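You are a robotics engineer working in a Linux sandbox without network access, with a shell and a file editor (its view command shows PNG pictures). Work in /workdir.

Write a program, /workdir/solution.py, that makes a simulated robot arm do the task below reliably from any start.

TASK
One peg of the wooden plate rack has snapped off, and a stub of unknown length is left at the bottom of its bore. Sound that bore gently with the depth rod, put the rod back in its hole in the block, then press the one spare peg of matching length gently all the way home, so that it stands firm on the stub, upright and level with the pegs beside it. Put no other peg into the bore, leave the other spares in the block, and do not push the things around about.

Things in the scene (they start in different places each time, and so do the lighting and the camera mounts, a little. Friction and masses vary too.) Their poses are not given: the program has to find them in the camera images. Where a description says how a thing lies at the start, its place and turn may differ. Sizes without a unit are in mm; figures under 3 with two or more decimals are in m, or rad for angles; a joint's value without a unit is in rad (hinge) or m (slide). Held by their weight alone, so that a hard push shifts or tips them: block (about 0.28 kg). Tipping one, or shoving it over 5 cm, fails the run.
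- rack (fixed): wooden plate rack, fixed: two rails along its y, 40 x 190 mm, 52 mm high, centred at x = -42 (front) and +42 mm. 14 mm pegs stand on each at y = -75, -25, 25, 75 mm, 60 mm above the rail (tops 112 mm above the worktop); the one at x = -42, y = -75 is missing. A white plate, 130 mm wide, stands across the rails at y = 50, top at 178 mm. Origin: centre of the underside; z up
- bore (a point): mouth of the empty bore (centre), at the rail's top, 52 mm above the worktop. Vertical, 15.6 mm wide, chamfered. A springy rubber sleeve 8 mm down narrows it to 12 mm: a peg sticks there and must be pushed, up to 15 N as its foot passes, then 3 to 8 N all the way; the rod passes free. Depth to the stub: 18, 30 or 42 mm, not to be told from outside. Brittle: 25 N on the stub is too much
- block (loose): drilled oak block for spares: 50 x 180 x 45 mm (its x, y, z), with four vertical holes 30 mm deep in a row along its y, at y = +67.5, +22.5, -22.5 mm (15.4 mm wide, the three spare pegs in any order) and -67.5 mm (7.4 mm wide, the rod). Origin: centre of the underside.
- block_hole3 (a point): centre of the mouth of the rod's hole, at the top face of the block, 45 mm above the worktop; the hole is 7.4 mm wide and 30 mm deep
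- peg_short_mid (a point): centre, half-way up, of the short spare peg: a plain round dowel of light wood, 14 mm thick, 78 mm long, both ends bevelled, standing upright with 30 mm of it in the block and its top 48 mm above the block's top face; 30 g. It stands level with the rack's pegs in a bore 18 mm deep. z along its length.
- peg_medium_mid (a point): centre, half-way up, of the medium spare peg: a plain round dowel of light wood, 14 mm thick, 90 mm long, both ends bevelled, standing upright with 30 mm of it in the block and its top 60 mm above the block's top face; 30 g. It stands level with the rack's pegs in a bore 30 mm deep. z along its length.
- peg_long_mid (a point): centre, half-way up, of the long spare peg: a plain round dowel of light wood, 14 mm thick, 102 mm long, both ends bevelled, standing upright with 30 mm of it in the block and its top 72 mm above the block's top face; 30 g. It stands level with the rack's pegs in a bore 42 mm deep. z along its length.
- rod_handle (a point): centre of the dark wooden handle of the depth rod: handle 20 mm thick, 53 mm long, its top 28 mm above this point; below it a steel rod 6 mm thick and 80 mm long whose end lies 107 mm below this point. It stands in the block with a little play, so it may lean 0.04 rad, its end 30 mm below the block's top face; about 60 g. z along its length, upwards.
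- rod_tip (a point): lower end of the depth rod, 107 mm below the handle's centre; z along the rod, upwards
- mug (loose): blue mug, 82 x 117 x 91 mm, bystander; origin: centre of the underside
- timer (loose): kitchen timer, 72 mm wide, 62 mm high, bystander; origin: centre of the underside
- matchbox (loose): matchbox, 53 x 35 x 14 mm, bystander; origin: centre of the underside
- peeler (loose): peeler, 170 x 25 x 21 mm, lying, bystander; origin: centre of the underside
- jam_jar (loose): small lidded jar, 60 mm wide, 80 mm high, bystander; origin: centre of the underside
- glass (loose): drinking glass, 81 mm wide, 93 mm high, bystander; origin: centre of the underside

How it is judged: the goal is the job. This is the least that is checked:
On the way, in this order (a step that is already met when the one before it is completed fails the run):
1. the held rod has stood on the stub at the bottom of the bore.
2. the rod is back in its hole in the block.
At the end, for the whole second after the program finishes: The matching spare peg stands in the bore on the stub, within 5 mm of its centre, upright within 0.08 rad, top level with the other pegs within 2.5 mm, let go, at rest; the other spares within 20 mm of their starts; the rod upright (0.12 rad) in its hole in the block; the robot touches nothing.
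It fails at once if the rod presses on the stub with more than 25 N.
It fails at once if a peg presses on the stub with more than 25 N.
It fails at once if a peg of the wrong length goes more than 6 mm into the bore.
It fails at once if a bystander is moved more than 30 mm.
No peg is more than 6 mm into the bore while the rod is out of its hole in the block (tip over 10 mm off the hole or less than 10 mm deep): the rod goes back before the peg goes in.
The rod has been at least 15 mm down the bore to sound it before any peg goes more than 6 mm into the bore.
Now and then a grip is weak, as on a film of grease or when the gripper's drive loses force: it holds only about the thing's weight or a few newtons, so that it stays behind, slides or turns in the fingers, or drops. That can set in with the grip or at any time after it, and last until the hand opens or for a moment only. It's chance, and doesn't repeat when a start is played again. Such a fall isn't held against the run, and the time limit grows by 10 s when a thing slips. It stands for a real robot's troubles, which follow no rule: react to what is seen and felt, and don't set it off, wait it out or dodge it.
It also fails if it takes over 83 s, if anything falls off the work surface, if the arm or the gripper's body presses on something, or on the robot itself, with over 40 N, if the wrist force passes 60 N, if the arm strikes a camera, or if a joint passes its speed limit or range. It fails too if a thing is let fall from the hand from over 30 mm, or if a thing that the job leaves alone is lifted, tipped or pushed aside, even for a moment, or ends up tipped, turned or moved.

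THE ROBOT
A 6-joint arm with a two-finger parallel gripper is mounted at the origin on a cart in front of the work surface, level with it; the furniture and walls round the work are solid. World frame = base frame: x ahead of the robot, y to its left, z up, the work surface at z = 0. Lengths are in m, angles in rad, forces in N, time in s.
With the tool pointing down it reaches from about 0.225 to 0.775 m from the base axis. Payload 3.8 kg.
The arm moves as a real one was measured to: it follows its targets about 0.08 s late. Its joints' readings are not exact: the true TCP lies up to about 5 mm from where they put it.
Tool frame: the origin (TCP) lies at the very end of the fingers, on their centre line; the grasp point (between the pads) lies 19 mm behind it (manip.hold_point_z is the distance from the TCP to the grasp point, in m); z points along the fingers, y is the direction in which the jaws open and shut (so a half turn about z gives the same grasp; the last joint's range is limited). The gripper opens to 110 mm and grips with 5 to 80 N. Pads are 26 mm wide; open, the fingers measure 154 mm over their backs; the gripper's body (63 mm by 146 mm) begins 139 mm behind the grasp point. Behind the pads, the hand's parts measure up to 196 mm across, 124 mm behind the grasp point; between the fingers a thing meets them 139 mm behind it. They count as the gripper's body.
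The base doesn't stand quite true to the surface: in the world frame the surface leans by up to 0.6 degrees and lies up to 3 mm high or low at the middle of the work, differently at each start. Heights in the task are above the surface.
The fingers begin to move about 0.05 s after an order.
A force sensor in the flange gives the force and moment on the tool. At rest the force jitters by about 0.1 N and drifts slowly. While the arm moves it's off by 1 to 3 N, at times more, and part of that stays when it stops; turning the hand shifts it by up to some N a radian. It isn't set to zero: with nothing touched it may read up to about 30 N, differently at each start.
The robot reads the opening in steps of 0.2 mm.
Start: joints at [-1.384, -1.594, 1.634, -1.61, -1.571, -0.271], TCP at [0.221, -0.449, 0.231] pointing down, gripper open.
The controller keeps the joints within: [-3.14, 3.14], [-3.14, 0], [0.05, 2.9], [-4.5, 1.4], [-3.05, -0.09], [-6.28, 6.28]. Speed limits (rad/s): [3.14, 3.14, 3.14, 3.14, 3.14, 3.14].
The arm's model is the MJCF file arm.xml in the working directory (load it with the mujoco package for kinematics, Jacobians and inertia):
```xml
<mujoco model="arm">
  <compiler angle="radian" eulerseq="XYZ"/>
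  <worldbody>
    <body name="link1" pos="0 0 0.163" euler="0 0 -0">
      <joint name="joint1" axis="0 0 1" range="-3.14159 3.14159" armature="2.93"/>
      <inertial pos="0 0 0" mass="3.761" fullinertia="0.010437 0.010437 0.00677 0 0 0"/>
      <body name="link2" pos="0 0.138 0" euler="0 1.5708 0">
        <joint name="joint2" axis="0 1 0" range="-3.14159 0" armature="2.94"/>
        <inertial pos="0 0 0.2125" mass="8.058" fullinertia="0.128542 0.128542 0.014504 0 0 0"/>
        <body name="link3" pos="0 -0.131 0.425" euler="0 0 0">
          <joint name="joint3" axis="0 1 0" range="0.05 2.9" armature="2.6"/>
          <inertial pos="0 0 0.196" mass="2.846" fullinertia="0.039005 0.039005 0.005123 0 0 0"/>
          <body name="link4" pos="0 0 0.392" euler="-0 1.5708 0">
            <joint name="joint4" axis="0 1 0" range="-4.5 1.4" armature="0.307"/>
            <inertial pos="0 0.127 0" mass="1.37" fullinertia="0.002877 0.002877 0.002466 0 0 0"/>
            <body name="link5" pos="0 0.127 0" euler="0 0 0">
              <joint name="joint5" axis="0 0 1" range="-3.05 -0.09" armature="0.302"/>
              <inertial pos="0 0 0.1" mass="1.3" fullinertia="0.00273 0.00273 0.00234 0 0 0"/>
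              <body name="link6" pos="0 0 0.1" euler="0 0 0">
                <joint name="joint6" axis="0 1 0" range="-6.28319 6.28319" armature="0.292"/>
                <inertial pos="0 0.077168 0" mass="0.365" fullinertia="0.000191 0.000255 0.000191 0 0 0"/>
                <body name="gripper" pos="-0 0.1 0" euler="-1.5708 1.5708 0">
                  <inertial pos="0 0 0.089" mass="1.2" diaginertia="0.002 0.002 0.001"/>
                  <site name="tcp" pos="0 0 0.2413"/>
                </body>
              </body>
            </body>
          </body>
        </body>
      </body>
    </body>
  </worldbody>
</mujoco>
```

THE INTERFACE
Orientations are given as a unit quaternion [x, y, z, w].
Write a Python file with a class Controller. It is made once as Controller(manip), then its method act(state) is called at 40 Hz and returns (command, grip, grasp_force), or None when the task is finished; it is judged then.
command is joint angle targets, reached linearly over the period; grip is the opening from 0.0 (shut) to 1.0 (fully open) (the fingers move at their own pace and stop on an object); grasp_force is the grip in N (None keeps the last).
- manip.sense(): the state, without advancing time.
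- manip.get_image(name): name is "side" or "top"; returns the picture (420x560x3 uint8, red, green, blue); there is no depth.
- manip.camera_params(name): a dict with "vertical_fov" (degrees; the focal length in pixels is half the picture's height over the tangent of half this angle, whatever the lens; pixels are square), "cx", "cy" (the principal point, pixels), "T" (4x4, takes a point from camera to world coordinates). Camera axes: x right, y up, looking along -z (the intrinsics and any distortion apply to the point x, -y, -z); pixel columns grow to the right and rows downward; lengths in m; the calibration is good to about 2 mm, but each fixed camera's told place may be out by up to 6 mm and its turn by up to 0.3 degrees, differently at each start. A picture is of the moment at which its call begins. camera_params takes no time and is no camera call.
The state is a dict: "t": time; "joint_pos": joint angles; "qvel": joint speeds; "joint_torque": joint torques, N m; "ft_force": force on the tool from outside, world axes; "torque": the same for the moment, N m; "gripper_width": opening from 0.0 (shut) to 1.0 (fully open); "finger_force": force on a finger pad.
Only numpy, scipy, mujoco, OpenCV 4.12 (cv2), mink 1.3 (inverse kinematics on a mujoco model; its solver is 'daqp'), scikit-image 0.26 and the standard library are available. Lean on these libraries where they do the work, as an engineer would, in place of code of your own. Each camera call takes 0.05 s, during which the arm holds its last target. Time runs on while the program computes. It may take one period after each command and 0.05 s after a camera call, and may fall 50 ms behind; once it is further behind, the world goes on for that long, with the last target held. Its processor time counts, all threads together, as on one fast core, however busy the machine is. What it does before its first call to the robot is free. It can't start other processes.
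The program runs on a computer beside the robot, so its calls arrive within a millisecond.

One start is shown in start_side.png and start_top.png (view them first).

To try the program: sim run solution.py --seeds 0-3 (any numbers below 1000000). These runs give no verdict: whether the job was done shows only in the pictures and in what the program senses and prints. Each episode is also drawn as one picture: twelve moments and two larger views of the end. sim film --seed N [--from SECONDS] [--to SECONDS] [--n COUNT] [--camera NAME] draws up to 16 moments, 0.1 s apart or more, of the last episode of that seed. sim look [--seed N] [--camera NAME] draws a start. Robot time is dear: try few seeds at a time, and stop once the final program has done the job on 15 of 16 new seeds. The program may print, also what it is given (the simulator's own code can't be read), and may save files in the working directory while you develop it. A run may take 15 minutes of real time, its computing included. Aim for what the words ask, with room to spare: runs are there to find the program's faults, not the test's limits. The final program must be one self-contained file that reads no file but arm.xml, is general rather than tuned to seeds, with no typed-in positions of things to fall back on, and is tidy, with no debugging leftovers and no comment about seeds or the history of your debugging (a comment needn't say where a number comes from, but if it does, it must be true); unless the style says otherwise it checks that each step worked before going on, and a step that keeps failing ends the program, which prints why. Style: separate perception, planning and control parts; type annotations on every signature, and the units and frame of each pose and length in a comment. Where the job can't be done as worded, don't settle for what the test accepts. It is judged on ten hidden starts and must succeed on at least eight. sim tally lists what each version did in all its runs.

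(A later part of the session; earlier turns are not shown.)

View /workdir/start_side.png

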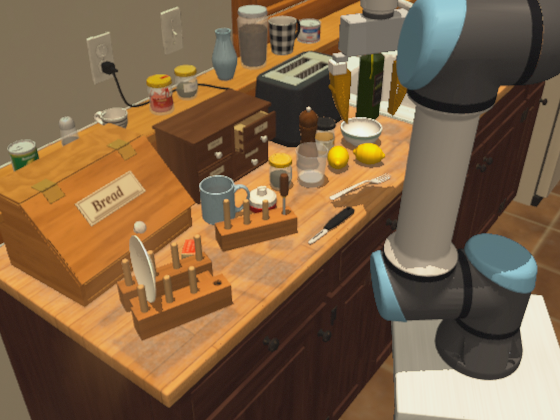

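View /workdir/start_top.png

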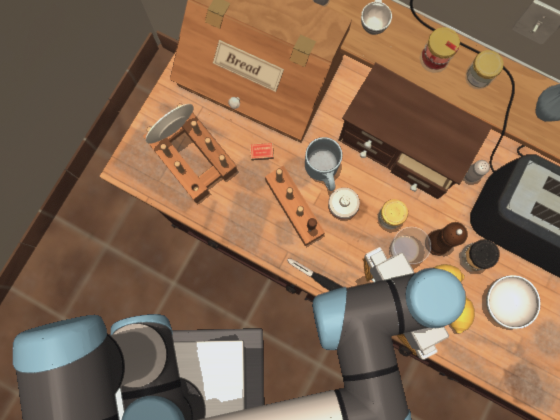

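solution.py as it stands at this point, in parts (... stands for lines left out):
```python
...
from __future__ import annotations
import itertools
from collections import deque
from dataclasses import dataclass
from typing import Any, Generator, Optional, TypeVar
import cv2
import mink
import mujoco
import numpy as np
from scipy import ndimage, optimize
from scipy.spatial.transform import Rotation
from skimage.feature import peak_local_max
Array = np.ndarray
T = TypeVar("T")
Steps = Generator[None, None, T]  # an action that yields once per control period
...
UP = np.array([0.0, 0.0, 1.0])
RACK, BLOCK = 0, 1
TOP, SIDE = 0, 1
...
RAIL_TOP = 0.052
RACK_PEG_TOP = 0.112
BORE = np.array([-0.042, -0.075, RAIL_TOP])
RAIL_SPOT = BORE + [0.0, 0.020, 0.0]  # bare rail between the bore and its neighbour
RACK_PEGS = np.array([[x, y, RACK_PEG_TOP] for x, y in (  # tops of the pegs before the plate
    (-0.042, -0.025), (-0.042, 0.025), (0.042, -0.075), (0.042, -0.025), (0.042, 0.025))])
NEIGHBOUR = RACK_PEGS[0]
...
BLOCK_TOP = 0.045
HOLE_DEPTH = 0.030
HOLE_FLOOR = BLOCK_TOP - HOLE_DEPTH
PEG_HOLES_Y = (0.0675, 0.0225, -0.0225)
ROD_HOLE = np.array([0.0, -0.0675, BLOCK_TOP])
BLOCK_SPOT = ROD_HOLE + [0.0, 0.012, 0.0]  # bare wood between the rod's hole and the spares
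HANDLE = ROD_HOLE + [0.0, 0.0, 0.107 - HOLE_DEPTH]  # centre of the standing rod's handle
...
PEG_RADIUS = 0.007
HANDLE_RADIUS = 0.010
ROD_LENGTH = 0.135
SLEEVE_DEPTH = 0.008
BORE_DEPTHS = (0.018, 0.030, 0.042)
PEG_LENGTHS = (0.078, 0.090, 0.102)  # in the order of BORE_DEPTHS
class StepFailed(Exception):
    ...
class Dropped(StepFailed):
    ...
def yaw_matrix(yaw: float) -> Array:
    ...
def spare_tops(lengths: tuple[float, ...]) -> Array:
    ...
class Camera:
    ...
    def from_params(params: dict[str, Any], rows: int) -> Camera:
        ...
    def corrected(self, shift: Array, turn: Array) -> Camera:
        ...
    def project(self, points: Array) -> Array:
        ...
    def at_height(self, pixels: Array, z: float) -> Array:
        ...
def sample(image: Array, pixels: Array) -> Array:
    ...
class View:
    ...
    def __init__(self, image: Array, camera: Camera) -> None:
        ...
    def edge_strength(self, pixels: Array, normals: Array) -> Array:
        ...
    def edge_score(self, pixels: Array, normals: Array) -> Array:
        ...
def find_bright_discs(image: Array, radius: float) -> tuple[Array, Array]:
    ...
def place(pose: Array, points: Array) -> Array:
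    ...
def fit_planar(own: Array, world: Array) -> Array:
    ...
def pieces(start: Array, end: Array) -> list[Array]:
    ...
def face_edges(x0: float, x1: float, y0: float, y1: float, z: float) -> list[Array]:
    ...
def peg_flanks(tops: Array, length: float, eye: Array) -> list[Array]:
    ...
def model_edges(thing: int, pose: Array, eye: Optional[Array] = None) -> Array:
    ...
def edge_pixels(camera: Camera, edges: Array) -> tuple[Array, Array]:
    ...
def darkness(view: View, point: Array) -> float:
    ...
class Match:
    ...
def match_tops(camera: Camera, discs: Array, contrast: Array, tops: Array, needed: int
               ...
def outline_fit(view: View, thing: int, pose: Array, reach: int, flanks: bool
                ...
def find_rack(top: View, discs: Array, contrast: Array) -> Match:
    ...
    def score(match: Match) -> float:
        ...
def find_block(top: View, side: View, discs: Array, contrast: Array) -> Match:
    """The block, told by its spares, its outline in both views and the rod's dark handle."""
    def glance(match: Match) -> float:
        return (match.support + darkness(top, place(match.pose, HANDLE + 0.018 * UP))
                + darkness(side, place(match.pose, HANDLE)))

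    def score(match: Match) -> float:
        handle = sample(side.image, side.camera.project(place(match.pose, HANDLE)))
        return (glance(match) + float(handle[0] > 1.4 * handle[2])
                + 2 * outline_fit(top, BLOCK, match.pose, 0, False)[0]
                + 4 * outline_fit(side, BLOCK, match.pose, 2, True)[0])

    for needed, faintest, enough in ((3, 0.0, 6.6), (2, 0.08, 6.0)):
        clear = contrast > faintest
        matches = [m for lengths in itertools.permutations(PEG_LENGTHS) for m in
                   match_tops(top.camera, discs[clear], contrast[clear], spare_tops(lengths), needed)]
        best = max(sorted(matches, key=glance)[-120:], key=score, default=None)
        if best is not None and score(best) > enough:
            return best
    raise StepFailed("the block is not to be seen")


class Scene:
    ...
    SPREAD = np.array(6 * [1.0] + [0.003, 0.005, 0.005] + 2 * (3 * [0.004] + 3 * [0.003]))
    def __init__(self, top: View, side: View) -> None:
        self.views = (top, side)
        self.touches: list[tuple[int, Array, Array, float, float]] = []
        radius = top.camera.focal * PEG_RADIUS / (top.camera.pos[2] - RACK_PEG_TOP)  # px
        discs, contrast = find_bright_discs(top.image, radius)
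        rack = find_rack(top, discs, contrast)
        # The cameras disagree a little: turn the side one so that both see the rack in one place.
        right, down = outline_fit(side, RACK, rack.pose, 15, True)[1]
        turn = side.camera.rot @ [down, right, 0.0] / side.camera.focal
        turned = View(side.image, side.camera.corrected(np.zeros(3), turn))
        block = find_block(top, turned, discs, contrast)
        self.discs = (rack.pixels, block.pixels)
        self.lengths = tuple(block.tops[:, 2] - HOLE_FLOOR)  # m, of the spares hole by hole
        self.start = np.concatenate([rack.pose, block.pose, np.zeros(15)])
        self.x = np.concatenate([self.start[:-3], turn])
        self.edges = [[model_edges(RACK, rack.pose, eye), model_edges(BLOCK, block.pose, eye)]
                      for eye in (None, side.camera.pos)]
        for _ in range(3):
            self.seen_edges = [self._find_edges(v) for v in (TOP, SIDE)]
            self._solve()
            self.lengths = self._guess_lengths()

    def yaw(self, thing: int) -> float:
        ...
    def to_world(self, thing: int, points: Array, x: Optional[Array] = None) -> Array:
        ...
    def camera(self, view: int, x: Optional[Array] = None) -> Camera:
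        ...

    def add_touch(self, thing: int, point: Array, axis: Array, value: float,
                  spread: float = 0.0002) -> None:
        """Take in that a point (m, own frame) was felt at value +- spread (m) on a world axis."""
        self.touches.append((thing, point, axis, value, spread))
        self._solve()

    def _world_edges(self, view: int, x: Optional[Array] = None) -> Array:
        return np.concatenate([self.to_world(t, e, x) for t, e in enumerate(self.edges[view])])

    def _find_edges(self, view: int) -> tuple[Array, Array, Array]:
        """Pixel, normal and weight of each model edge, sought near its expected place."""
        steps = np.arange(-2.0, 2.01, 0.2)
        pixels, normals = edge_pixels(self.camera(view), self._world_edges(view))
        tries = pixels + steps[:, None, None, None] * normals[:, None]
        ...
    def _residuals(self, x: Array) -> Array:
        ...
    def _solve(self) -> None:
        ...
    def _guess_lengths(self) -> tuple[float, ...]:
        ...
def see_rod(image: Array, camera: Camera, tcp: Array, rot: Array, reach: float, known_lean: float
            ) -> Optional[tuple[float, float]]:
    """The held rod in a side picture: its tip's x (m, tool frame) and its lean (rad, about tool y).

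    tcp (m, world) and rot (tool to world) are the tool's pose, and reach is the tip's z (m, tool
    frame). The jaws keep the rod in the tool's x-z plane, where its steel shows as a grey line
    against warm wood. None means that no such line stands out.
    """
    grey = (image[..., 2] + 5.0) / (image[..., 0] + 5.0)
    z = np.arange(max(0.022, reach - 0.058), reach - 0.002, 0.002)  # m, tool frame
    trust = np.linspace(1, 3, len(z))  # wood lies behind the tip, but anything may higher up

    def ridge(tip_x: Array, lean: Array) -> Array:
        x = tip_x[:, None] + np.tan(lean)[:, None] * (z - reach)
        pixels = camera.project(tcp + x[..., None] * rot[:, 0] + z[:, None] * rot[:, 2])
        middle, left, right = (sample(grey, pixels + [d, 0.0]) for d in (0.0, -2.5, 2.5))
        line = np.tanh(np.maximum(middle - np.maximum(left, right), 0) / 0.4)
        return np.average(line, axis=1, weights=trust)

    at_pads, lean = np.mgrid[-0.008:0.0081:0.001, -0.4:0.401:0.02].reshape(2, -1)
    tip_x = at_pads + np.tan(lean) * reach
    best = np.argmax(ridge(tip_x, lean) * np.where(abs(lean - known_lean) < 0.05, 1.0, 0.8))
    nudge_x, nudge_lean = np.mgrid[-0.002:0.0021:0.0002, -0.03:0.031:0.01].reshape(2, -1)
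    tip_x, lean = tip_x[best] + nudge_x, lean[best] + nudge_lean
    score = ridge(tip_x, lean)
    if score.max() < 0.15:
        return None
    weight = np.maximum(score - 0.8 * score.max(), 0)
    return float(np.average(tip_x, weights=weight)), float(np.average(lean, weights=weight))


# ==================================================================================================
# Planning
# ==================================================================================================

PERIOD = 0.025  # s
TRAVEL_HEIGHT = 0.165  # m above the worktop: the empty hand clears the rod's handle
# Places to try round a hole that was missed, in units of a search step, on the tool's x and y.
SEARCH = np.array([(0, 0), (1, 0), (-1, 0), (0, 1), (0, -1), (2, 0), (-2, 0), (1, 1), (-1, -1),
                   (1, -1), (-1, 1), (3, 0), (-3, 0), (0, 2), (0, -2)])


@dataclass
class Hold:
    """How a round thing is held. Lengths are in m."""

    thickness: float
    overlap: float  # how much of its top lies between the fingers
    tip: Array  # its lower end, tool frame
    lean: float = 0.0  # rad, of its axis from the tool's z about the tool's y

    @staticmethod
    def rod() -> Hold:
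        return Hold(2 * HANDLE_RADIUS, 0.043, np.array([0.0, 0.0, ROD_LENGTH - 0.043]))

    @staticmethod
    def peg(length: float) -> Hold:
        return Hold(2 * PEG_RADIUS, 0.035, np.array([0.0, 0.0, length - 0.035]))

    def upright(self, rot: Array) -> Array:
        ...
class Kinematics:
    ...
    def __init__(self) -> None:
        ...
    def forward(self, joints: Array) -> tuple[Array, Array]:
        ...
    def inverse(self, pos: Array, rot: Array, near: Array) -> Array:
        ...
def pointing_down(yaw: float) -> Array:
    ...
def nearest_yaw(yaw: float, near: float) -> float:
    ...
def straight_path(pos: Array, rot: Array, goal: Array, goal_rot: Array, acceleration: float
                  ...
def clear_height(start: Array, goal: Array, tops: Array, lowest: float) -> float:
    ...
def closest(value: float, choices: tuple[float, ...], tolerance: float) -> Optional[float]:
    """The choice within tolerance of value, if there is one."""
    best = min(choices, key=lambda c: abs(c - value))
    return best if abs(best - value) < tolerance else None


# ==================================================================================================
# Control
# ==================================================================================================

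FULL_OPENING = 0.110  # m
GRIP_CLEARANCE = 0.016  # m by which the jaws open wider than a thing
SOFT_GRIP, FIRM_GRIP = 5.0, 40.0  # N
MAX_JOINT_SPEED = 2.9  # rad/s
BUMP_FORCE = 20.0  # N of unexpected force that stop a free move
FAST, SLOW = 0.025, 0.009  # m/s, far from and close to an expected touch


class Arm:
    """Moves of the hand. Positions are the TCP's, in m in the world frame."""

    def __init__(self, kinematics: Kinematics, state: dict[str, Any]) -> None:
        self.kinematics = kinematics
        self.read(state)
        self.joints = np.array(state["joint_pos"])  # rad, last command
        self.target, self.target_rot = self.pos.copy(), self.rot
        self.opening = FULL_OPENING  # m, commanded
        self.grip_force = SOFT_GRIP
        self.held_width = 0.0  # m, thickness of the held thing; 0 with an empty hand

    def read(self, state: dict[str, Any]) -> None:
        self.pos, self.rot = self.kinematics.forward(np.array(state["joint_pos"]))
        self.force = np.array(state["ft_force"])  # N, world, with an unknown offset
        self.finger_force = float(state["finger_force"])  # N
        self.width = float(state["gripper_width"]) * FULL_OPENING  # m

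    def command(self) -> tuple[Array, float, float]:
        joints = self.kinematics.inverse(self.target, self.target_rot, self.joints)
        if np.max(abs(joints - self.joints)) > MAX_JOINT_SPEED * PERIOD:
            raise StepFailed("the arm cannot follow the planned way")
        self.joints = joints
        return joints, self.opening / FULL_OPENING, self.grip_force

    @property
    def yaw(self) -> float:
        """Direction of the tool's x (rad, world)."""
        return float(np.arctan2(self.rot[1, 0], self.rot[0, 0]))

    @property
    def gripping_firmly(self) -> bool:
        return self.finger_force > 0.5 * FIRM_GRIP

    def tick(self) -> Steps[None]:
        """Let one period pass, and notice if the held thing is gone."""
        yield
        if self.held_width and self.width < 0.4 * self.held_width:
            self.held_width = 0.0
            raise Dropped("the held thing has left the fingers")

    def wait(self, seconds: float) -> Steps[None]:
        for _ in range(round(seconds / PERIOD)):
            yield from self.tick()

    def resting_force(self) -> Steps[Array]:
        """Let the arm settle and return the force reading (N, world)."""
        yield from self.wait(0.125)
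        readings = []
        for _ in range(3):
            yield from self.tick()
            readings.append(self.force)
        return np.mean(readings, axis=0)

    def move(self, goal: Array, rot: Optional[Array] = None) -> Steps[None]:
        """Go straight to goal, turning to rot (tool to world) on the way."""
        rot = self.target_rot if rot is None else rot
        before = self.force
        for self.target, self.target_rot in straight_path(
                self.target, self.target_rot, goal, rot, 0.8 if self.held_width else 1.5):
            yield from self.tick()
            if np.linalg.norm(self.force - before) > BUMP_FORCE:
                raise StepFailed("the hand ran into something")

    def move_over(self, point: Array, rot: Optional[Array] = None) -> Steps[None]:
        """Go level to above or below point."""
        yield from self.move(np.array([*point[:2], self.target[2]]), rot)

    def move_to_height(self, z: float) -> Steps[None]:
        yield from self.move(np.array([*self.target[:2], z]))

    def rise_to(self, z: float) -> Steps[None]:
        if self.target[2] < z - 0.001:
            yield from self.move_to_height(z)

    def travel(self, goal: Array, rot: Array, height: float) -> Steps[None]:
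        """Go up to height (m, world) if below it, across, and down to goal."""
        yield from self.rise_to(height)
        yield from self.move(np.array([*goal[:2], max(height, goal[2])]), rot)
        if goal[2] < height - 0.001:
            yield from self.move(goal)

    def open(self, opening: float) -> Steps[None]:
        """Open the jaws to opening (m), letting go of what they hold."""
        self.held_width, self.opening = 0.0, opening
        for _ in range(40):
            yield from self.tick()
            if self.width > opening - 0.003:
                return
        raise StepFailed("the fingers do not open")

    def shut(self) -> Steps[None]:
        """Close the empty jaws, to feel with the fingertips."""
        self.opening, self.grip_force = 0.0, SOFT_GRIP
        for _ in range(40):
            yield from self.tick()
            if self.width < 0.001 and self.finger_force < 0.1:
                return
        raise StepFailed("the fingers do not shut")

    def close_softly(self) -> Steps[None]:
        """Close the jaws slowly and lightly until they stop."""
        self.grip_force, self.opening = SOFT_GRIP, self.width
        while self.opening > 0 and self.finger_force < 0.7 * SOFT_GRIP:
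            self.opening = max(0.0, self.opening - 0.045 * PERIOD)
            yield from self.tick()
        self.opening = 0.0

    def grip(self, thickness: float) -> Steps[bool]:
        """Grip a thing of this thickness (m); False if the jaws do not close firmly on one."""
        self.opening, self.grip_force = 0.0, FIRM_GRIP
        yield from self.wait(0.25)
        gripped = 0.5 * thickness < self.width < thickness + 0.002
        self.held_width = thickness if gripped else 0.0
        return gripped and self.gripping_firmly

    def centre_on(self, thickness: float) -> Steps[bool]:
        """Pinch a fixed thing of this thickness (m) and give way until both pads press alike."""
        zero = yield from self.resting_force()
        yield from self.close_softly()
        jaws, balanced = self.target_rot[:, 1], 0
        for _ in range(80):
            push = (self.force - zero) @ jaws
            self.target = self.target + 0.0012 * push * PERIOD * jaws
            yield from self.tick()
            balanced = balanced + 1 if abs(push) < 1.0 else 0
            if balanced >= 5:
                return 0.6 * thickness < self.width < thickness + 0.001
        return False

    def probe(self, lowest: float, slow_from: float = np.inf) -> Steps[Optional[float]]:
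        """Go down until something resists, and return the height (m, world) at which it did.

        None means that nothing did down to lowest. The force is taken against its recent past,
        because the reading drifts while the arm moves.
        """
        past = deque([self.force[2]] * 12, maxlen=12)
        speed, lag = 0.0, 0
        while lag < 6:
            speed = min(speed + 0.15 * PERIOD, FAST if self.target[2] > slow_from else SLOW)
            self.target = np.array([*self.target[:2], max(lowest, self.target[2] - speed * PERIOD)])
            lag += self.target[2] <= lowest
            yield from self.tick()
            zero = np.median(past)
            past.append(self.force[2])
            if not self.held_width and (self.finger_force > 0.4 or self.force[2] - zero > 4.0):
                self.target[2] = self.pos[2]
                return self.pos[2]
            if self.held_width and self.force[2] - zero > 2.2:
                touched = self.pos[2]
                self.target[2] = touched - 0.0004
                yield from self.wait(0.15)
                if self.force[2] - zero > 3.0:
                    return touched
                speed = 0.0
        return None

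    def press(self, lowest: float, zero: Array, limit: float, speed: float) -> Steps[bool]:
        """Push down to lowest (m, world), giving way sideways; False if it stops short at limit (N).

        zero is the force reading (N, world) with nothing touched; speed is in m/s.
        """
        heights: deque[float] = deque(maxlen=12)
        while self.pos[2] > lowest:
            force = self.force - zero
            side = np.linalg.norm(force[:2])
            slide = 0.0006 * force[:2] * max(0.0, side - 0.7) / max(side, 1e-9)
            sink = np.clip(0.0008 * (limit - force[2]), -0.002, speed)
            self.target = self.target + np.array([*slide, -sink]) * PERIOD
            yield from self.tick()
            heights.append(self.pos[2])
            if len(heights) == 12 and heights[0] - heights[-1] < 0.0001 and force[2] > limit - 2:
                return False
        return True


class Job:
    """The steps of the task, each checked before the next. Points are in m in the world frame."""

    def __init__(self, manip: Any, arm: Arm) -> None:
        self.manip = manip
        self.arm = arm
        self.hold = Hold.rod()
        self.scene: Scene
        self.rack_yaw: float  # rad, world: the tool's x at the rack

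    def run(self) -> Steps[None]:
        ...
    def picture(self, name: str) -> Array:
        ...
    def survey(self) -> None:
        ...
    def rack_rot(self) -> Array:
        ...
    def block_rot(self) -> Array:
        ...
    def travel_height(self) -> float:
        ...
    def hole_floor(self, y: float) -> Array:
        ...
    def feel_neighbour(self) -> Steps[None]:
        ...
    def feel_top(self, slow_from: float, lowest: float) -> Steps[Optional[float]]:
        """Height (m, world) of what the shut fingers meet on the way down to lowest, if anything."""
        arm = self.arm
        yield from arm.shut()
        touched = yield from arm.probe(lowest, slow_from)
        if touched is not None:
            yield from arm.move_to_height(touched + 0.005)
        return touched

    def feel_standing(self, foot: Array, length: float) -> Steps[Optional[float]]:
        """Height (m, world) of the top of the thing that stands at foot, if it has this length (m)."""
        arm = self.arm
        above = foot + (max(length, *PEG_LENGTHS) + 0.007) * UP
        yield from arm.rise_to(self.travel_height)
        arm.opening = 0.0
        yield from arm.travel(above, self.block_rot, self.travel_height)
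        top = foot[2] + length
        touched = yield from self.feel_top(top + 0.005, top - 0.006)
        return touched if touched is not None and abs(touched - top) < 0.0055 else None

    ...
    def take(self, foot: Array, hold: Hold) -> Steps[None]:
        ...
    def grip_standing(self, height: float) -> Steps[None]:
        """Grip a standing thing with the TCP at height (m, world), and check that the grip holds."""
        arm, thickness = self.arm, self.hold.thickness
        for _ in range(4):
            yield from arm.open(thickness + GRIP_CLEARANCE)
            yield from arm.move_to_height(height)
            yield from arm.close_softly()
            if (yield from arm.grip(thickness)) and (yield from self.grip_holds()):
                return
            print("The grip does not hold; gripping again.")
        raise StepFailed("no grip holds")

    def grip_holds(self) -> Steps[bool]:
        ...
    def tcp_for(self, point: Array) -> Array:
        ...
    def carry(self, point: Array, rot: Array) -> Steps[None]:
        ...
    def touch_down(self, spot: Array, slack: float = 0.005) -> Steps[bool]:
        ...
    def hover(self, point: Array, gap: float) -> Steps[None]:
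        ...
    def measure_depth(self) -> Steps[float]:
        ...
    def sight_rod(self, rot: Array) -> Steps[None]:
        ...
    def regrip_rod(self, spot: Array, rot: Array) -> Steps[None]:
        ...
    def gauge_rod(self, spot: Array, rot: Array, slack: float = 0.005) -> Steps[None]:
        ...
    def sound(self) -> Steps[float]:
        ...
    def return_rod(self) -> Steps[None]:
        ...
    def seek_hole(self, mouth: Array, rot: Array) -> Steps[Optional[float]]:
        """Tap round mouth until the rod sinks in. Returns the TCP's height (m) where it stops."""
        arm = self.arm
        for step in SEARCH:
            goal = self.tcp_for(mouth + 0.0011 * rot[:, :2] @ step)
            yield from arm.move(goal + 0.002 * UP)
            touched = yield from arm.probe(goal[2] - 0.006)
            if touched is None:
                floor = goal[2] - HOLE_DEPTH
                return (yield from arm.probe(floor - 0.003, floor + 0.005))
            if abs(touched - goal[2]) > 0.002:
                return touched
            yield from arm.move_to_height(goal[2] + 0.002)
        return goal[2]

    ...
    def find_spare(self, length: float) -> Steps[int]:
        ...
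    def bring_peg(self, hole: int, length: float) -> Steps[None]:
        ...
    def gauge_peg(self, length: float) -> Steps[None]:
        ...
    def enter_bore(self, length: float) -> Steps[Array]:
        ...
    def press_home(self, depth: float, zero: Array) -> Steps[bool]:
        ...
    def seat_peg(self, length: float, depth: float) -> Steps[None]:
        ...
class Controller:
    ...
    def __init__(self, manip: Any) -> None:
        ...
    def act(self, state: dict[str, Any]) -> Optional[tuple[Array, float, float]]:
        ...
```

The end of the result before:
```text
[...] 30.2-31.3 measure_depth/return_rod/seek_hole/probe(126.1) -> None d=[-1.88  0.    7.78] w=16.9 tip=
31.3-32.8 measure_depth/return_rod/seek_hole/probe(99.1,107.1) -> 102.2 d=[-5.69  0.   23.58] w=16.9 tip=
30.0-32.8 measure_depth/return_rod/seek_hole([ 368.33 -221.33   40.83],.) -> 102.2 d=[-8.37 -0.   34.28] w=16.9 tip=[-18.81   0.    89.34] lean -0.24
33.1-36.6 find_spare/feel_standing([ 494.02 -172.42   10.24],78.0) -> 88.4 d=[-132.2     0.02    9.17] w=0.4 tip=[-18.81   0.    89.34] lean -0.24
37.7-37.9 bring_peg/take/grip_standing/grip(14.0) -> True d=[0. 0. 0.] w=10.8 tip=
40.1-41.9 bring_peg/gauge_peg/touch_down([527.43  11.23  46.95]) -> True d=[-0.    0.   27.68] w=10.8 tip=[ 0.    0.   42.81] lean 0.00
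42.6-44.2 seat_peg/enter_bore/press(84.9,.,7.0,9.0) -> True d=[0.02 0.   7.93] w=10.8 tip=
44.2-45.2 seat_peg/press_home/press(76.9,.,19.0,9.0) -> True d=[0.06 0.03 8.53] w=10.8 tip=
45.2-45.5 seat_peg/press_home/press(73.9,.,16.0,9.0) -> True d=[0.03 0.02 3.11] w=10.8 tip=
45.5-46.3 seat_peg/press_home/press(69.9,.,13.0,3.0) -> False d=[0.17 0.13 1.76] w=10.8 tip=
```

```bash
cd /workdir; python - <<'E'
s=open('solution.py').read()
def rep(a,b,n=1):
    global s
    assert s.count(a)==n,(a,s.count(a)); s=s.replace(a,b)
rep('''        """Tap round mouth until the rod sinks in. Returns the TCP's height (m) where it stops."""
''','''        """Tap round mouth until the rod sinks in.

        Returns the TCP's height (m, world) at the last touch, or None if nothing resisted the rod.
        """
''')
rep('''            yield from arm.move_to_height(goal[2] + 0.002)
        return goal[2]
''','''            yield from arm.move_to_height(goal[2] + 0.002)
        return touched
''')
rep('''        matches = [m for lengths in itertools.permutations(PEG_LENGTHS) for m in
                   match_tops(top.camera, discs[clear], contrast[clear], spare_tops(lengths), needed)]
''','''        matches = [m for tops in map(spare_tops, itertools.permutations(PEG_LENGTHS))
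                   for m in match_tops(top.camera, discs[clear], contrast[clear], tops, needed)]
''')
rep("    for needed, faintest, enough in","    # Try with all three spares first, then allow for one that a shadow hides.\n    for needed, faintest, enough in")
rep('"""Push down to lowest (m, world), giving way sideways; False if it stops short at limit (N).','"""Push down to lowest (m, world), giving way sideways; False if limit (N) stops it short.')
rep('"""Height (m, world) of the top of the thing that stands at foot, if it has this length (m)."""','"""Height (m, world) of the top of the thing standing at foot, if it has this length (m)."""')
rep('"""Grip a standing thing with the TCP at height (m, world), and check that the grip holds."""','"""Grip a standing thing with the TCP at height (m, world), and check the grip."""')
rep('"""Height (m, world) of what the shut fingers meet on the way down to lowest, if anything."""','"""Height (m, world) of what the shut fingers meet above lowest; see Arm.probe."""')
rep('''        None means that nothing did down to lowest. The force is taken against its recent past,
        because the reading drifts while the arm moves.''','''        None means that nothing did down to lowest (m, world). The hand goes fast above slow_from
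        (m, world). The force is taken against its recent past, because the reading drifts.''')
rep('''    def move_to_height(self, z: float) -> Steps[None]:
''','''    def move_to_height(self, z: float) -> Steps[None]:
        """Go straight up or down to z (m, world)."""
''')
rep('''    def rise_to(self, z: float) -> Steps[None]:
''','''    def rise_to(self, z: float) -> Steps[None]:
        """Go up to z (m, world) if below it."""
''')
rep('''        self.read(state)
        self.joints''','''        self.read(state)
        self.joints''')
rep("        self.target, self.target_rot = self.pos.copy(), self.rot\n","        self.target, self.target_rot = self.pos.copy(), self.rot  # m, world; tool to world\n")
rep("        self.grip_force = SOFT_GRIP\n        self.held","        self.grip_force = SOFT_GRIP  # N, commanded\n        self.held")
rep('''    def read(self, state: dict[str, Any]) -> None:
''','''    def read(self, state: dict[str, Any]) -> None:
        """Take in the sensors, and with them the TCP's position (m, world) and rotation."""
''')
rep('''    def command(self) -> tuple[Array, float, float]:
''','''    def command(self) -> tuple[Array, float, float]:
        """Joint targets (rad), opening (0 to 1) and grip force (N) for the present target."""
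''')
rep('''        self.touches: list''','''        # Thing, point (m, own frame), world axis, felt coordinate (m) and its spread (m).
        self.touches: list''')
rep('''    def peg(length: float) -> Hold:
''','''    def peg(length: float) -> Hold:
        """A fresh hold on a peg of this length (m)."""
''')
rep('''    def rod() -> Hold:
''','''    def rod() -> Hold:
        """A fresh hold on the rod's handle."""
''')
rep('''        return Hold(2 * HANDLE_RADIUS, 0.043, np.array([0.0, 0.0, ROD_LENGTH - 0.043]))''','''        overlap = 0.043
        return Hold(2 * HANDLE_RADIUS, overlap, np.array([0.0, 0.0, ROD_LENGTH - overlap]))''')
rep('''        return Hold(2 * PEG_RADIUS, 0.035, np.array([0.0, 0.0, length - 0.035]))''','''        overlap = 0.035
        return Hold(2 * PEG_RADIUS, overlap, np.array([0.0, 0.0, length - overlap]))''')
rep('''    """The steps of the task, each checked before the next. Points are in m in the world frame."""''','''    """The steps of the task, each checked before the next.

    Points (foot, spot, mouth, goal) and heights are in m in the world frame; rot is tool to world.
    """''')
rep('''    """Moves of the hand. Positions are the TCP's, in m in the world frame."""''','''    """Moves of the hand. Positions are the TCP's, in m in the world frame; rot is tool to world."""''')
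rep('''    def _world_edges(self, view: int, x: Optional[Array] = None) -> Array:
''','''    def _world_edges(self, view: int, x: Optional[Array] = None) -> Array:
        """The model edges (n, 2, 3; m, world) that are sought in a view."""
''')
open('solution.py','w').write(s)
E
awk 'length>100{print FILENAME": "FNR": "length}' solution.py; wc -l solution.py; python -m pyflakes solution.py 2>/dev/null; sed -n '/^class Scene/,/def yaw/p;/^# Planning/,/^class Controller/p' solution.py | head -560
```

```text
1128 solution.py
class Scene:
    """Joint estimate of the rack, the block, the worktop's lean and the cameras' errors."""

    # Spread of the unknowns (m, rad; world): x, y, yaw of the rack and of the block; the worktop's
    # height and two slopes; shift and turn of the top camera and of the side camera.
    SPREAD = np.array(6 * [1.0] + [0.003, 0.005, 0.005] + 2 * (3 * [0.004] + 3 * [0.003]))

    def __init__(self, top: View, side: View) -> None:
        self.views = (top, side)
        # Thing, point (m, own frame), world axis, felt coordinate (m) and its spread (m).
        self.touches: list[tuple[int, Array, Array, float, float]] = []
        radius = top.camera.focal * PEG_RADIUS / (top.camera.pos[2] - RACK_PEG_TOP)  # px
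        discs, contrast = find_bright_discs(top.image, radius)
        rack = find_rack(top, discs, contrast)
        # The cameras disagree a little: turn the side one so that both see the rack in one place.
        right, down = outline_fit(side, RACK, rack.pose, 15, True)[1]
        turn = side.camera.rot @ [down, right, 0.0] / side.camera.focal
        turned = View(side.image, side.camera.corrected(np.zeros(3), turn))
        block = find_block(top, turned, discs, contrast)
        self.discs = (rack.pixels, block.pixels)
        self.lengths = tuple(block.tops[:, 2] - HOLE_FLOOR)  # m, of the spares hole by hole
        self.start = np.concatenate([rack.pose, block.pose, np.zeros(15)])
        self.x = np.concatenate([self.start[:-3], turn])
        self.edges = [[model_edges(RACK, rack.pose, eye), model_edges(BLOCK, block.pose, eye)]
                      for eye in (None, side.camera.pos)]
        for _ in range(3):
            self.seen_edges = [self._find_edges(v) for v in (TOP, SIDE)]
            self._solve()
            self.lengths = self._guess_lengths()

    def yaw(self, thing: int) -> float:
# Planning
# ==================================================================================================

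PERIOD = 0.025  # s
TRAVEL_HEIGHT = 0.165  # m above the worktop: the empty hand clears the rod's handle
# Places to try round a hole that was missed, in units of a search step, on the tool's x and y.
SEARCH = np.array([(0, 0), (1, 0), (-1, 0), (0, 1), (0, -1), (2, 0), (-2, 0), (1, 1), (-1, -1),
                   (1, -1), (-1, 1), (3, 0), (-3, 0), (0, 2), (0, -2)])


@dataclass
class Hold:
    """How a round thing is held. Lengths are in m."""

    thickness: float
    overlap: float  # how much of its top lies between the fingers
    tip: Array  # its lower end, tool frame
    lean: float = 0.0  # rad, of its axis from the tool's z about the tool's y

    @staticmethod
    def rod() -> Hold:
        """A fresh hold on the rod's handle."""
        overlap = 0.043
        return Hold(2 * HANDLE_RADIUS, overlap, np.array([0.0, 0.0, ROD_LENGTH - overlap]))

    @staticmethod
    def peg(length: float) -> Hold:
        """A fresh hold on a peg of this length (m)."""
        overlap = 0.035
        return Hold(2 * PEG_RADIUS, overlap, np.array([0.0, 0.0, length - overlap]))

    def upright(self, rot: Array) -> Array:
        """A downward tool-to-world rotation, tilted so that the thing hangs straight."""
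        return rot @ Rotation.from_rotvec([0.0, -self.lean, 0.0]).as_matrix()


class Kinematics:
    """Forward and inverse kinematics of the TCP; poses are position (m, world) and rotation."""

    def __init__(self) -> None:
        self.configuration = mink.Configuration(mujoco.MjModel.from_xml_path("arm.xml"))
        self.task = mink.FrameTask("tcp", "site", position_cost=1.0, orientation_cost=0.3)

    def forward(self, joints: Array) -> tuple[Array, Array]:
        self.configuration.update(joints)
        pose = self.configuration.get_transform_frame_to_world("tcp", "site")
        return pose.translation().copy(), pose.rotation().as_matrix()

    def inverse(self, pos: Array, rot: Array, near: Array) -> Array:
        self.configuration.update(near)
        self.task.set_target(mink.SE3.from_rotation_and_translation(mink.SO3.from_matrix(rot), pos))
        for _ in range(3):
            step = mink.solve_ik(self.configuration, [self.task], 1.0, "daqp", damping=1e-8)
            self.configuration.integrate_inplace(step, 1.0)
        return self.configuration.q.copy()


def pointing_down(yaw: float) -> Array:
    """Tool-to-world rotation with the fingers down and the tool's x at yaw (rad, world)."""
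    return yaw_matrix(yaw) @ np.diag([1.0, -1.0, -1.0])


def nearest_yaw(yaw: float, near: float) -> float:
    """The same grasp as yaw, within a quarter turn of near (rad, world)."""
    return near + (yaw - near + np.pi / 2) % np.pi - np.pi / 2


def straight_path(pos: Array, rot: Array, goal: Array, goal_rot: Array, acceleration: float
                  ) -> list[tuple[Array, Array]]:
    """Minimum-jerk tool poses (m, world), one per period, within an acceleration (m/s^2)."""
    turn = Rotation.from_matrix(goal_rot @ rot.T).as_rotvec()
    distance, angle = np.linalg.norm(goal - pos), np.linalg.norm(turn)
    swing = abs(np.angle(complex(*goal[:2]) / complex(*pos[:2])))  # rad, about the base's axis
    duration = max(0.15, np.sqrt(5.8 * distance / acceleration), 0.7 * np.sqrt(angle),
                   0.85 * angle + swing)  # the last joint makes both the turn and the swing
    u = np.linspace(0, 1, int(duration / PERIOD) + 2)[1:, None]
    share = u ** 3 * (10 - 15 * u + 6 * u ** 2)
    rots = Rotation.from_rotvec(share * turn).as_matrix() @ rot
    return list(zip(pos + share * (goal - pos), rots))


def clear_height(start: Array, goal: Array, tops: Array, lowest: float) -> float:
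    """Height (m, world) that is at least lowest and above all the tops near a straight way."""
    way = np.linspace(start[:2], goal[:2], 60)
    near = np.linalg.norm(way[:, None] - tops[:, :2], axis=2).min(axis=0) < 0.022
    return float(np.max(tops[near, 2], initial=lowest))


def closest(value: float, choices: tuple[float, ...], tolerance: float) -> Optional[float]:
    """The choice within tolerance of value, if there is one."""
    best = min(choices, key=lambda c: abs(c - value))
    return best if abs(best - value) < tolerance else None


# ==================================================================================================
# Control
# ==================================================================================================

FULL_OPENING = 0.110  # m
GRIP_CLEARANCE = 0.016  # m by which the jaws open wider than a thing
SOFT_GRIP, FIRM_GRIP = 5.0, 40.0  # N
MAX_JOINT_SPEED = 2.9  # rad/s
BUMP_FORCE = 20.0  # N of unexpected force that stop a free move
FAST, SLOW = 0.025, 0.009  # m/s, far from and close to an expected touch


class Arm:
    """Moves of the hand. Positions are the TCP's, in m in the world frame; rot is tool to world."""

    def __init__(self, kinematics: Kinematics, state: dict[str, Any]) -> None:
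        self.kinematics = kinematics
        self.read(state)
        self.joints = np.array(state["joint_pos"])  # rad, last command
        self.target, self.target_rot = self.pos.copy(), self.rot  # m, world; tool to world
        self.opening = FULL_OPENING  # m, commanded
        self.grip_force = SOFT_GRIP  # N, commanded
        self.held_width = 0.0  # m, thickness of the held thing; 0 with an empty hand

    def read(self, state: dict[str, Any]) -> None:
        """Take in the sensors, and with them the TCP's position (m, world) and rotation."""
        self.pos, self.rot = self.kinematics.forward(np.array(state["joint_pos"]))
        self.force = np.array(state["ft_force"])  # N, world, with an unknown offset
        self.finger_force = float(state["finger_force"])  # N
        self.width = float(state["gripper_width"]) * FULL_OPENING  # m

    def command(self) -> tuple[Array, float, float]:
        """Joint targets (rad), opening (0 to 1) and grip force (N) for the present target."""
        joints = self.kinematics.inverse(self.target, self.target_rot, self.joints)
        if np.max(abs(joints - self.joints)) > MAX_JOINT_SPEED * PERIOD:
            raise StepFailed("the arm cannot follow the planned way")
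        self.joints = joints
        return joints, self.opening / FULL_OPENING, self.grip_force

    @property
    def yaw(self) -> float:
        """Direction of the tool's x (rad, world)."""
        return float(np.arctan2(self.rot[1, 0], self.rot[0, 0]))

    @property
    def gripping_firmly(self) -> bool:
        return self.finger_force > 0.5 * FIRM_GRIP

    def tick(self) -> Steps[None]:
        """Let one period pass, and notice if the held thing is gone."""
        yield
        if self.held_width and self.width < 0.4 * self.held_width:
            self.held_width = 0.0
            raise Dropped("the held thing has left the fingers")

    def wait(self, seconds: float) -> Steps[None]:
        for _ in range(round(seconds / PERIOD)):
            yield from self.tick()

    def resting_force(self) -> Steps[Array]:
        """Let the arm settle and return the force reading (N, world)."""
        yield from self.wait(0.125)
        readings = []
        for _ in range(3):
            yield from self.tick()
            readings.append(self.force)
        return np.mean(readings, axis=0)

    def move(self, goal: Array, rot: Optional[Array] = None) -> Steps[None]:
        """Go straight to goal, turning to rot (tool to world) on the way."""
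        rot = self.target_rot if rot is None else rot
        before = self.force
        for self.target, self.target_rot in straight_path(
                self.target, self.target_rot, goal, rot, 0.8 if self.held_width else 1.5):
            yield from self.tick()
            if np.linalg.norm(self.force - before) > BUMP_FORCE:
                raise StepFailed("the hand ran into something")

    def move_over(self, point: Array, rot: Optional[Array] = None) -> Steps[None]:
        """Go level to above or below point."""
        yield from self.move(np.array([*point[:2], self.target[2]]), rot)

    def move_to_height(self, z: float) -> Steps[None]:
        """Go straight up or down to z (m, world)."""
        yield from self.move(np.array([*self.target[:2], z]))

    def rise_to(self, z: float) -> Steps[None]:
        """Go up to z (m, world) if below it."""
        if self.target[2] < z - 0.001:
            yield from self.move_to_height(z)

    def travel(self, goal: Array, rot: Array, height: float) -> Steps[None]:
        """Go up to height (m, world) if below it, across, and down to goal."""
        yield from self.rise_to(height)
        yield from self.move(np.array([*goal[:2], max(height, goal[2])]), rot)
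        if goal[2] < height - 0.001:
            yield from self.move(goal)

    def open(self, opening: float) -> Steps[None]:
        """Open the jaws to opening (m), letting go of what they hold."""
        self.held_width, self.opening = 0.0, opening
        for _ in range(40):
            yield from self.tick()
            if self.width > opening - 0.003:
                return
        raise StepFailed("the fingers do not open")

    def shut(self) -> Steps[None]:
        """Close the empty jaws, to feel with the fingertips."""
        self.opening, self.grip_force = 0.0, SOFT_GRIP
        for _ in range(40):
            yield from self.tick()
            if self.width < 0.001 and self.finger_force < 0.1:
                return
        raise StepFailed("the fingers do not shut")

    def close_softly(self) -> Steps[None]:
        """Close the jaws slowly and lightly until they stop."""
        self.grip_force, self.opening = SOFT_GRIP, self.width
        while self.opening > 0 and self.finger_force < 0.7 * SOFT_GRIP:
            self.opening = max(0.0, self.opening - 0.045 * PERIOD)
            yield from self.tick()
        self.opening = 0.0

    def grip(self, thickness: float) -> Steps[bool]:
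        """Grip a thing of this thickness (m); False if the jaws do not close firmly on one."""
        self.opening, self.grip_force = 0.0, FIRM_GRIP
        yield from self.wait(0.25)
        gripped = 0.5 * thickness < self.width < thickness + 0.002
        self.held_width = thickness if gripped else 0.0
        return gripped and self.gripping_firmly

    def centre_on(self, thickness: float) -> Steps[bool]:
        """Pinch a fixed thing of this thickness (m) and give way until both pads press alike."""
        zero = yield from self.resting_force()
        yield from self.close_softly()
        jaws, balanced = self.target_rot[:, 1], 0
        for _ in range(80):
            push = (self.force - zero) @ jaws
            self.target = self.target + 0.0012 * push * PERIOD * jaws
            yield from self.tick()
            balanced = balanced + 1 if abs(push) < 1.0 else 0
            if balanced >= 5:
                return 0.6 * thickness < self.width < thickness + 0.001
        return False

    def probe(self, lowest: float, slow_from: float = np.inf) -> Steps[Optional[float]]:
        """Go down until something resists, and return the height (m, world) at which it did.

        None means that nothing did down to lowest (m, world). The hand goes fast above slow_from
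        (m, world). The force is taken against its recent past, because the reading drifts.
        """
        past = deque([self.force[2]] * 12, maxlen=12)
        speed, lag = 0.0, 0
        while lag < 6:
            speed = min(speed + 0.15 * PERIOD, FAST if self.target[2] > slow_from else SLOW)
            self.target = np.array([*self.target[:2], max(lowest, self.target[2] - speed * PERIOD)])
            lag += self.target[2] <= lowest
            yield from self.tick()
            zero = np.median(past)
            past.append(self.force[2])
            if not self.held_width and (self.finger_force > 0.4 or self.force[2] - zero > 4.0):
                self.target[2] = self.pos[2]
                return self.pos[2]
            if self.held_width and self.force[2] - zero > 2.2:
                touched = self.pos[2]
                self.target[2] = touched - 0.0004
                yield from self.wait(0.15)
                if self.force[2] - zero > 3.0:
                    return touched
                speed = 0.0
        return None

    def press(self, lowest: float, zero: Array, limit: float, speed: float) -> Steps[bool]:
        """Push down to lowest (m, world), giving way sideways; False if limit (N) stops it short.

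        zero is the force reading (N, world) with nothing touched; speed is in m/s.
        """
        heights: deque[float] = deque(maxlen=12)
        while self.pos[2] > lowest:
            force = self.force - zero
            side = np.linalg.norm(force[:2])
            slide = 0.0006 * force[:2] * max(0.0, side - 0.7) / max(side, 1e-9)
            sink = np.clip(0.0008 * (limit - force[2]), -0.002, speed)
            self.target = self.target + np.array([*slide, -sink]) * PERIOD
            yield from self.tick()
            heights.append(self.pos[2])
            if len(heights) == 12 and heights[0] - heights[-1] < 0.0001 and force[2] > limit - 2:
                return False
        return True


class Job:
    """The steps of the task, each checked before the next.

    Points (foot, spot, mouth, goal) and heights are in m in the world frame; rot is tool to world.
    """

    def __init__(self, manip: Any, arm: Arm) -> None:
        self.manip = manip
        self.arm = arm
        self.hold = Hold.rod()
        self.scene: Scene
        self.rack_yaw: float  # rad, world: the tool's x at the rack

    def run(self) -> Steps[None]:
        self.survey()
        yield from self.feel_neighbour()
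        depth = yield from self.measure_depth()
        length = PEG_LENGTHS[BORE_DEPTHS.index(depth)]
        hole = yield from self.find_spare(length)
        yield from self.bring_peg(hole, length)
        yield from self.seat_peg(length, depth)
        yield from self.arm.move_to_height(self.travel_height)
        yield from self.arm.wait(0.2)
        print(f"Done: the bore is {1000 * depth:.0f} mm deep, and the {1000 * length:.0f} mm peg "
              "stands level with its neighbour.")

    # ---- Finding things ----

    def picture(self, name: str) -> Array:
        return self.manip.get_image(name).astype(np.float32)

    def survey(self) -> None:
        """Find the rack and the block in the pictures."""
        images = {name: self.picture(name) for name in ("top", "side")}
        views = [View(image, Camera.from_params(self.manip.camera_params(name), len(image)))
                 for name, image in images.items()]
        self.scene = Scene(*views)
        self.rack_yaw = nearest_yaw(self.scene.yaw(RACK) + np.pi / 2, self.arm.yaw)

    @property
    def rack_rot(self) -> Array:
        """Tool-to-world rotation at the rack: the jaws move across the row of pegs."""
        return pointing_down(self.rack_yaw)

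    @property
    def block_rot(self) -> Array:
        """Tool-to-world rotation at the block: the jaws move across the row of spares."""
        return pointing_down(nearest_yaw(self.scene.yaw(BLOCK) + np.pi / 2, self.rack_yaw))

    @property
    def travel_height(self) -> float:
        """Height (m, world) at which the empty hand passes over the pegs and the rod."""
        return self.scene.to_world(BLOCK, TRAVEL_HEIGHT * UP)[2]

    def hole_floor(self, y: float) -> Array:
        """Centre of the floor of the block's hole at y (m, block frame)."""
        return self.scene.to_world(BLOCK, np.array([0.0, y, HOLE_FLOOR]))

    def feel_neighbour(self) -> Steps[None]:
        """Tie the pictures to the arm: pinch the bore's neighbour crosswise and touch its top."""
        arm, scene = self.arm, self.scene
        turn = np.copysign(np.pi / 4, np.sin(arm.yaw - self.rack_yaw))
        arm.opening = 0.048
        yield from arm.move(scene.to_world(RACK, NEIGHBOUR) + 0.075 * UP,
                            pointing_down(self.rack_yaw + turn))
        for side in (1, -1, 1, -1):
            top, rot = scene.to_world(RACK, NEIGHBOUR), pointing_down(self.rack_yaw + side * turn)
            jaws = rot[:, 1]
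            yield from arm.move(top - 0.018 * UP, rot)
            centred = yield from arm.centre_on(2 * PEG_RADIUS)
            felt = arm.pos @ jaws
            yield from arm.open(0.046)
            if centred:
                scene.add_touch(RACK, NEIGHBOUR, jaws, felt)
            # A large correction means that the pinch before it caught the peg by the pads' edge.
            if centred and len(scene.touches) == 2 and abs(felt - top @ jaws) < 0.009:
                break
            scene.touches = scene.touches[-1:] if centred else []
        else:
            raise StepFailed("the rack's peg is not where the pictures put it")
        top = scene.to_world(RACK, NEIGHBOUR)
        yield from arm.move(top + 0.011 * UP)
        touched = yield from self.feel_top(top[2] + 0.006, top[2] - 0.012)
        if touched is None:
            raise StepFailed("the top of the rack's peg cannot be felt")
        scene.add_touch(RACK, NEIGHBOUR, UP, touched)

    def feel_top(self, slow_from: float, lowest: float) -> Steps[Optional[float]]:
        """Height (m, world) of what the shut fingers meet above lowest; see Arm.probe."""
        arm = self.arm
        yield from arm.shut()
        touched = yield from arm.probe(lowest, slow_from)
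        if touched is not None:
            yield from arm.move_to_height(touched + 0.005)
        return touched

    def feel_standing(self, foot: Array, length: float) -> Steps[Optional[float]]:
        """Height (m, world) of the top of the thing standing at foot, if it has this length (m)."""
        arm = self.arm
        above = foot + (max(length, *PEG_LENGTHS) + 0.007) * UP
        yield from arm.rise_to(self.travel_height)
        arm.opening = 0.0
        yield from arm.travel(above, self.block_rot, self.travel_height)
        top = foot[2] + length
        touched = yield from self.feel_top(top + 0.005, top - 0.006)
        return touched if touched is not None and abs(touched - top) < 0.0055 else None

    # ---- Holding things ----

    def take(self, foot: Array, hold: Hold) -> Steps[None]:
        """Grip the thing that stands in the block with its lower end at foot."""
        self.hold = hold
        self.arm.opening = hold.thickness + GRIP_CLEARANCE
        yield from self.arm.move_over(foot, self.block_rot)
        yield from self.grip_standing(foot[2] + hold.tip[2])

    def grip_standing(self, height: float) -> Steps[None]:
        """Grip a standing thing with the TCP at height (m, world), and check the grip."""
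        arm, thickness = self.arm, self.hold.thickness
        for _ in range(4):
            yield from arm.open(thickness + GRIP_CLEARANCE)
            yield from arm.move_to_height(height)
            yield from arm.close_softly()
            if (yield from arm.grip(thickness)) and (yield from self.grip_holds()):
                return
            print("The grip does not hold; gripping again.")
        raise StepFailed("no grip holds")

    def grip_holds(self) -> Steps[bool]:
        """Lean on the gripped, standing thing with a few newtons; False if the fingers slide."""
        resisted = yield from self.arm.probe(self.arm.target[2] - 0.002)
        return resisted is not None and self.arm.gripping_firmly

    def tcp_for(self, point: Array) -> Array:
        """TCP position that puts the held thing's lower end at point."""
        return point - self.arm.target_rot @ self.hold.tip

    def carry(self, point: Array, rot: Array) -> Steps[None]:
        """Bring the held thing over point, high enough to clear things even if it slides down."""
        arm, scene, hold = self.arm, self.scene, self.hold
        tops = np.vstack([scene.to_world(RACK, RACK_PEGS),
                          scene.to_world(BLOCK, spare_tops(scene.lengths))])
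        tops = tops[np.linalg.norm(tops[:, :2] - arm.target[:2], axis=1) > 0.01]
        # Should it slide all the way on to the wood below, it still stands between the fingers.
        room = hold.overlap - 0.008
        height = clear_height(arm.target, point, tops, scene.to_world(RACK, BORE)[2]) + room
        rot = hold.upright(rot)
        hang = rot @ hold.tip
        yield from arm.travel(point + room * UP - hang, rot, height - hang[2])

    def touch_down(self, spot: Array, slack: float = 0.005) -> Steps[bool]:
        """Set the held thing on spot to learn how far it sticks out; False if the grip gives.

        It may stick out by up to slack (m) less than is known. If the grip gives, the thing is
        pushed back into the hand and so ends up on the spot as well.
        """
        arm = self.arm
        goal = self.tcp_for(spot)
        yield from arm.move_over(goal)
        touched = yield from arm.probe(goal[2] - slack, goal[2] + 0.004)
        height = arm.pos[2] if touched is None else touched
        self.hold.tip += (goal[2] - height) * arm.target_rot[2]
        return touched is not None and arm.gripping_firmly

    def hover(self, point: Array, gap: float) -> Steps[None]:
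        """Lift the held thing until its lower end is gap (m) higher than point, then go over it."""
        yield from self.arm.move_to_height(self.tcp_for(point)[2] + gap)
        yield from self.arm.move_over(self.tcp_for(point))

    # ---- Sounding the bore ----

    def measure_depth(self) -> Steps[float]:
        """Fetch the rod, sound the bore and put the rod back. Returns the bore's depth (m)."""
        arm, foot, depth = self.arm, self.hole_floor(ROD_HOLE[1]), None
        yield from arm.move_to_height(self.travel_height)
        for _ in range(3):
            try:
                yield from self.take(foot, Hold.rod())
                depth = depth or (yield from self.sound())
                yield from self.return_rod()
                return depth
            except Dropped:
                print("The rod has left the fingers.")
                if (yield from self.feel_standing(foot, ROD_LENGTH)) is None:
                    raise StepFailed("the rod has fallen, and not into its hole") from None
        raise StepFailed("the rod keeps slipping out of the fingers")

    def sight_rod(self, rot: Array) -> Steps[None]:
        """See where the rod's tip is; if the rod has turned, tilt the hand from rot to right it."""
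        arm, hold = self.arm, self.hold
        yield from arm.wait(0.15)
        seen = see_rod(self.picture("side"), self.scene.camera(SIDE), arm.pos, arm.rot,
                       hold.tip[2], hold.lean)
        if seen is None:
            return
        hold.tip[0], lean = seen
        if abs(lean - hold.lean) > 0.08:
            tip = arm.target + arm.target_rot @ hold.tip
            hold.lean = lean
            yield from arm.move(tip - hold.upright(rot) @ hold.tip, hold.upright(rot))

    def regrip_rod(self, spot: Array, rot: Array) -> Steps[None]:
        """Renew the grip on the standing rod, too quickly for it to topple; lift it above spot."""
        arm, thickness = self.arm, self.hold.thickness
        print("The rod slides in the fingers; gripping again.")
        for clearance in (0.007, 0.011, GRIP_CLEARANCE):
            yield from arm.open(thickness + clearance)
            if (yield from arm.grip(thickness)) and (yield from self.grip_holds()):
                yield from arm.move_to_height(self.tcp_for(spot)[2] + 0.008)
                yield from self.sight_rod(rot)
                return
        raise StepFailed("no grip holds the rod")

    def gauge_rod(self, spot: Array, rot: Array, slack: float = 0.005) -> Steps[None]:
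        """Feel on spot how far the firmly held rod sticks out; slack (m) is as for touch_down."""
        for _ in range(3):
            if (yield from self.touch_down(spot, slack)):
                return
            yield from self.regrip_rod(spot, rot)
            slack = 0.010
        raise StepFailed("the rod keeps sliding in the fingers")

    def sound(self) -> Steps[float]:
        """The bore's depth (m): the stub's height against the rail's, felt before and after."""
        arm, rot = self.arm, self.rack_rot
        mouth, spot = self.scene.to_world(RACK, np.array([BORE, RAIL_SPOT]))
        yield from self.carry(spot, rot)
        yield from self.gauge_rod(spot, rot)
        misses = 0
        for _ in range(5):
            yield from self.hover(mouth, 0.005)
            yield from self.sight_rod(rot)
            goal = self.tcp_for(mouth + 0.003 * rot[:, :2] @ SEARCH[misses])
            yield from arm.move(goal + 0.002 * UP)
            touched = yield from arm.probe(goal[2] - max(BORE_DEPTHS) - 0.004)
            if touched is None or not arm.gripping_firmly:
                yield from self.regrip_rod(spot, rot)
                yield from self.gauge_rod(spot, rot, np.ptp(BORE_DEPTHS) + 0.012)
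                continue
            yield from arm.move_to_height(goal[2] + 0.005)
            reach = self.hold.tip[2]
            yield from self.gauge_rod(spot, rot)
            depth = closest(goal[2] - touched, BORE_DEPTHS, 0.003)
```

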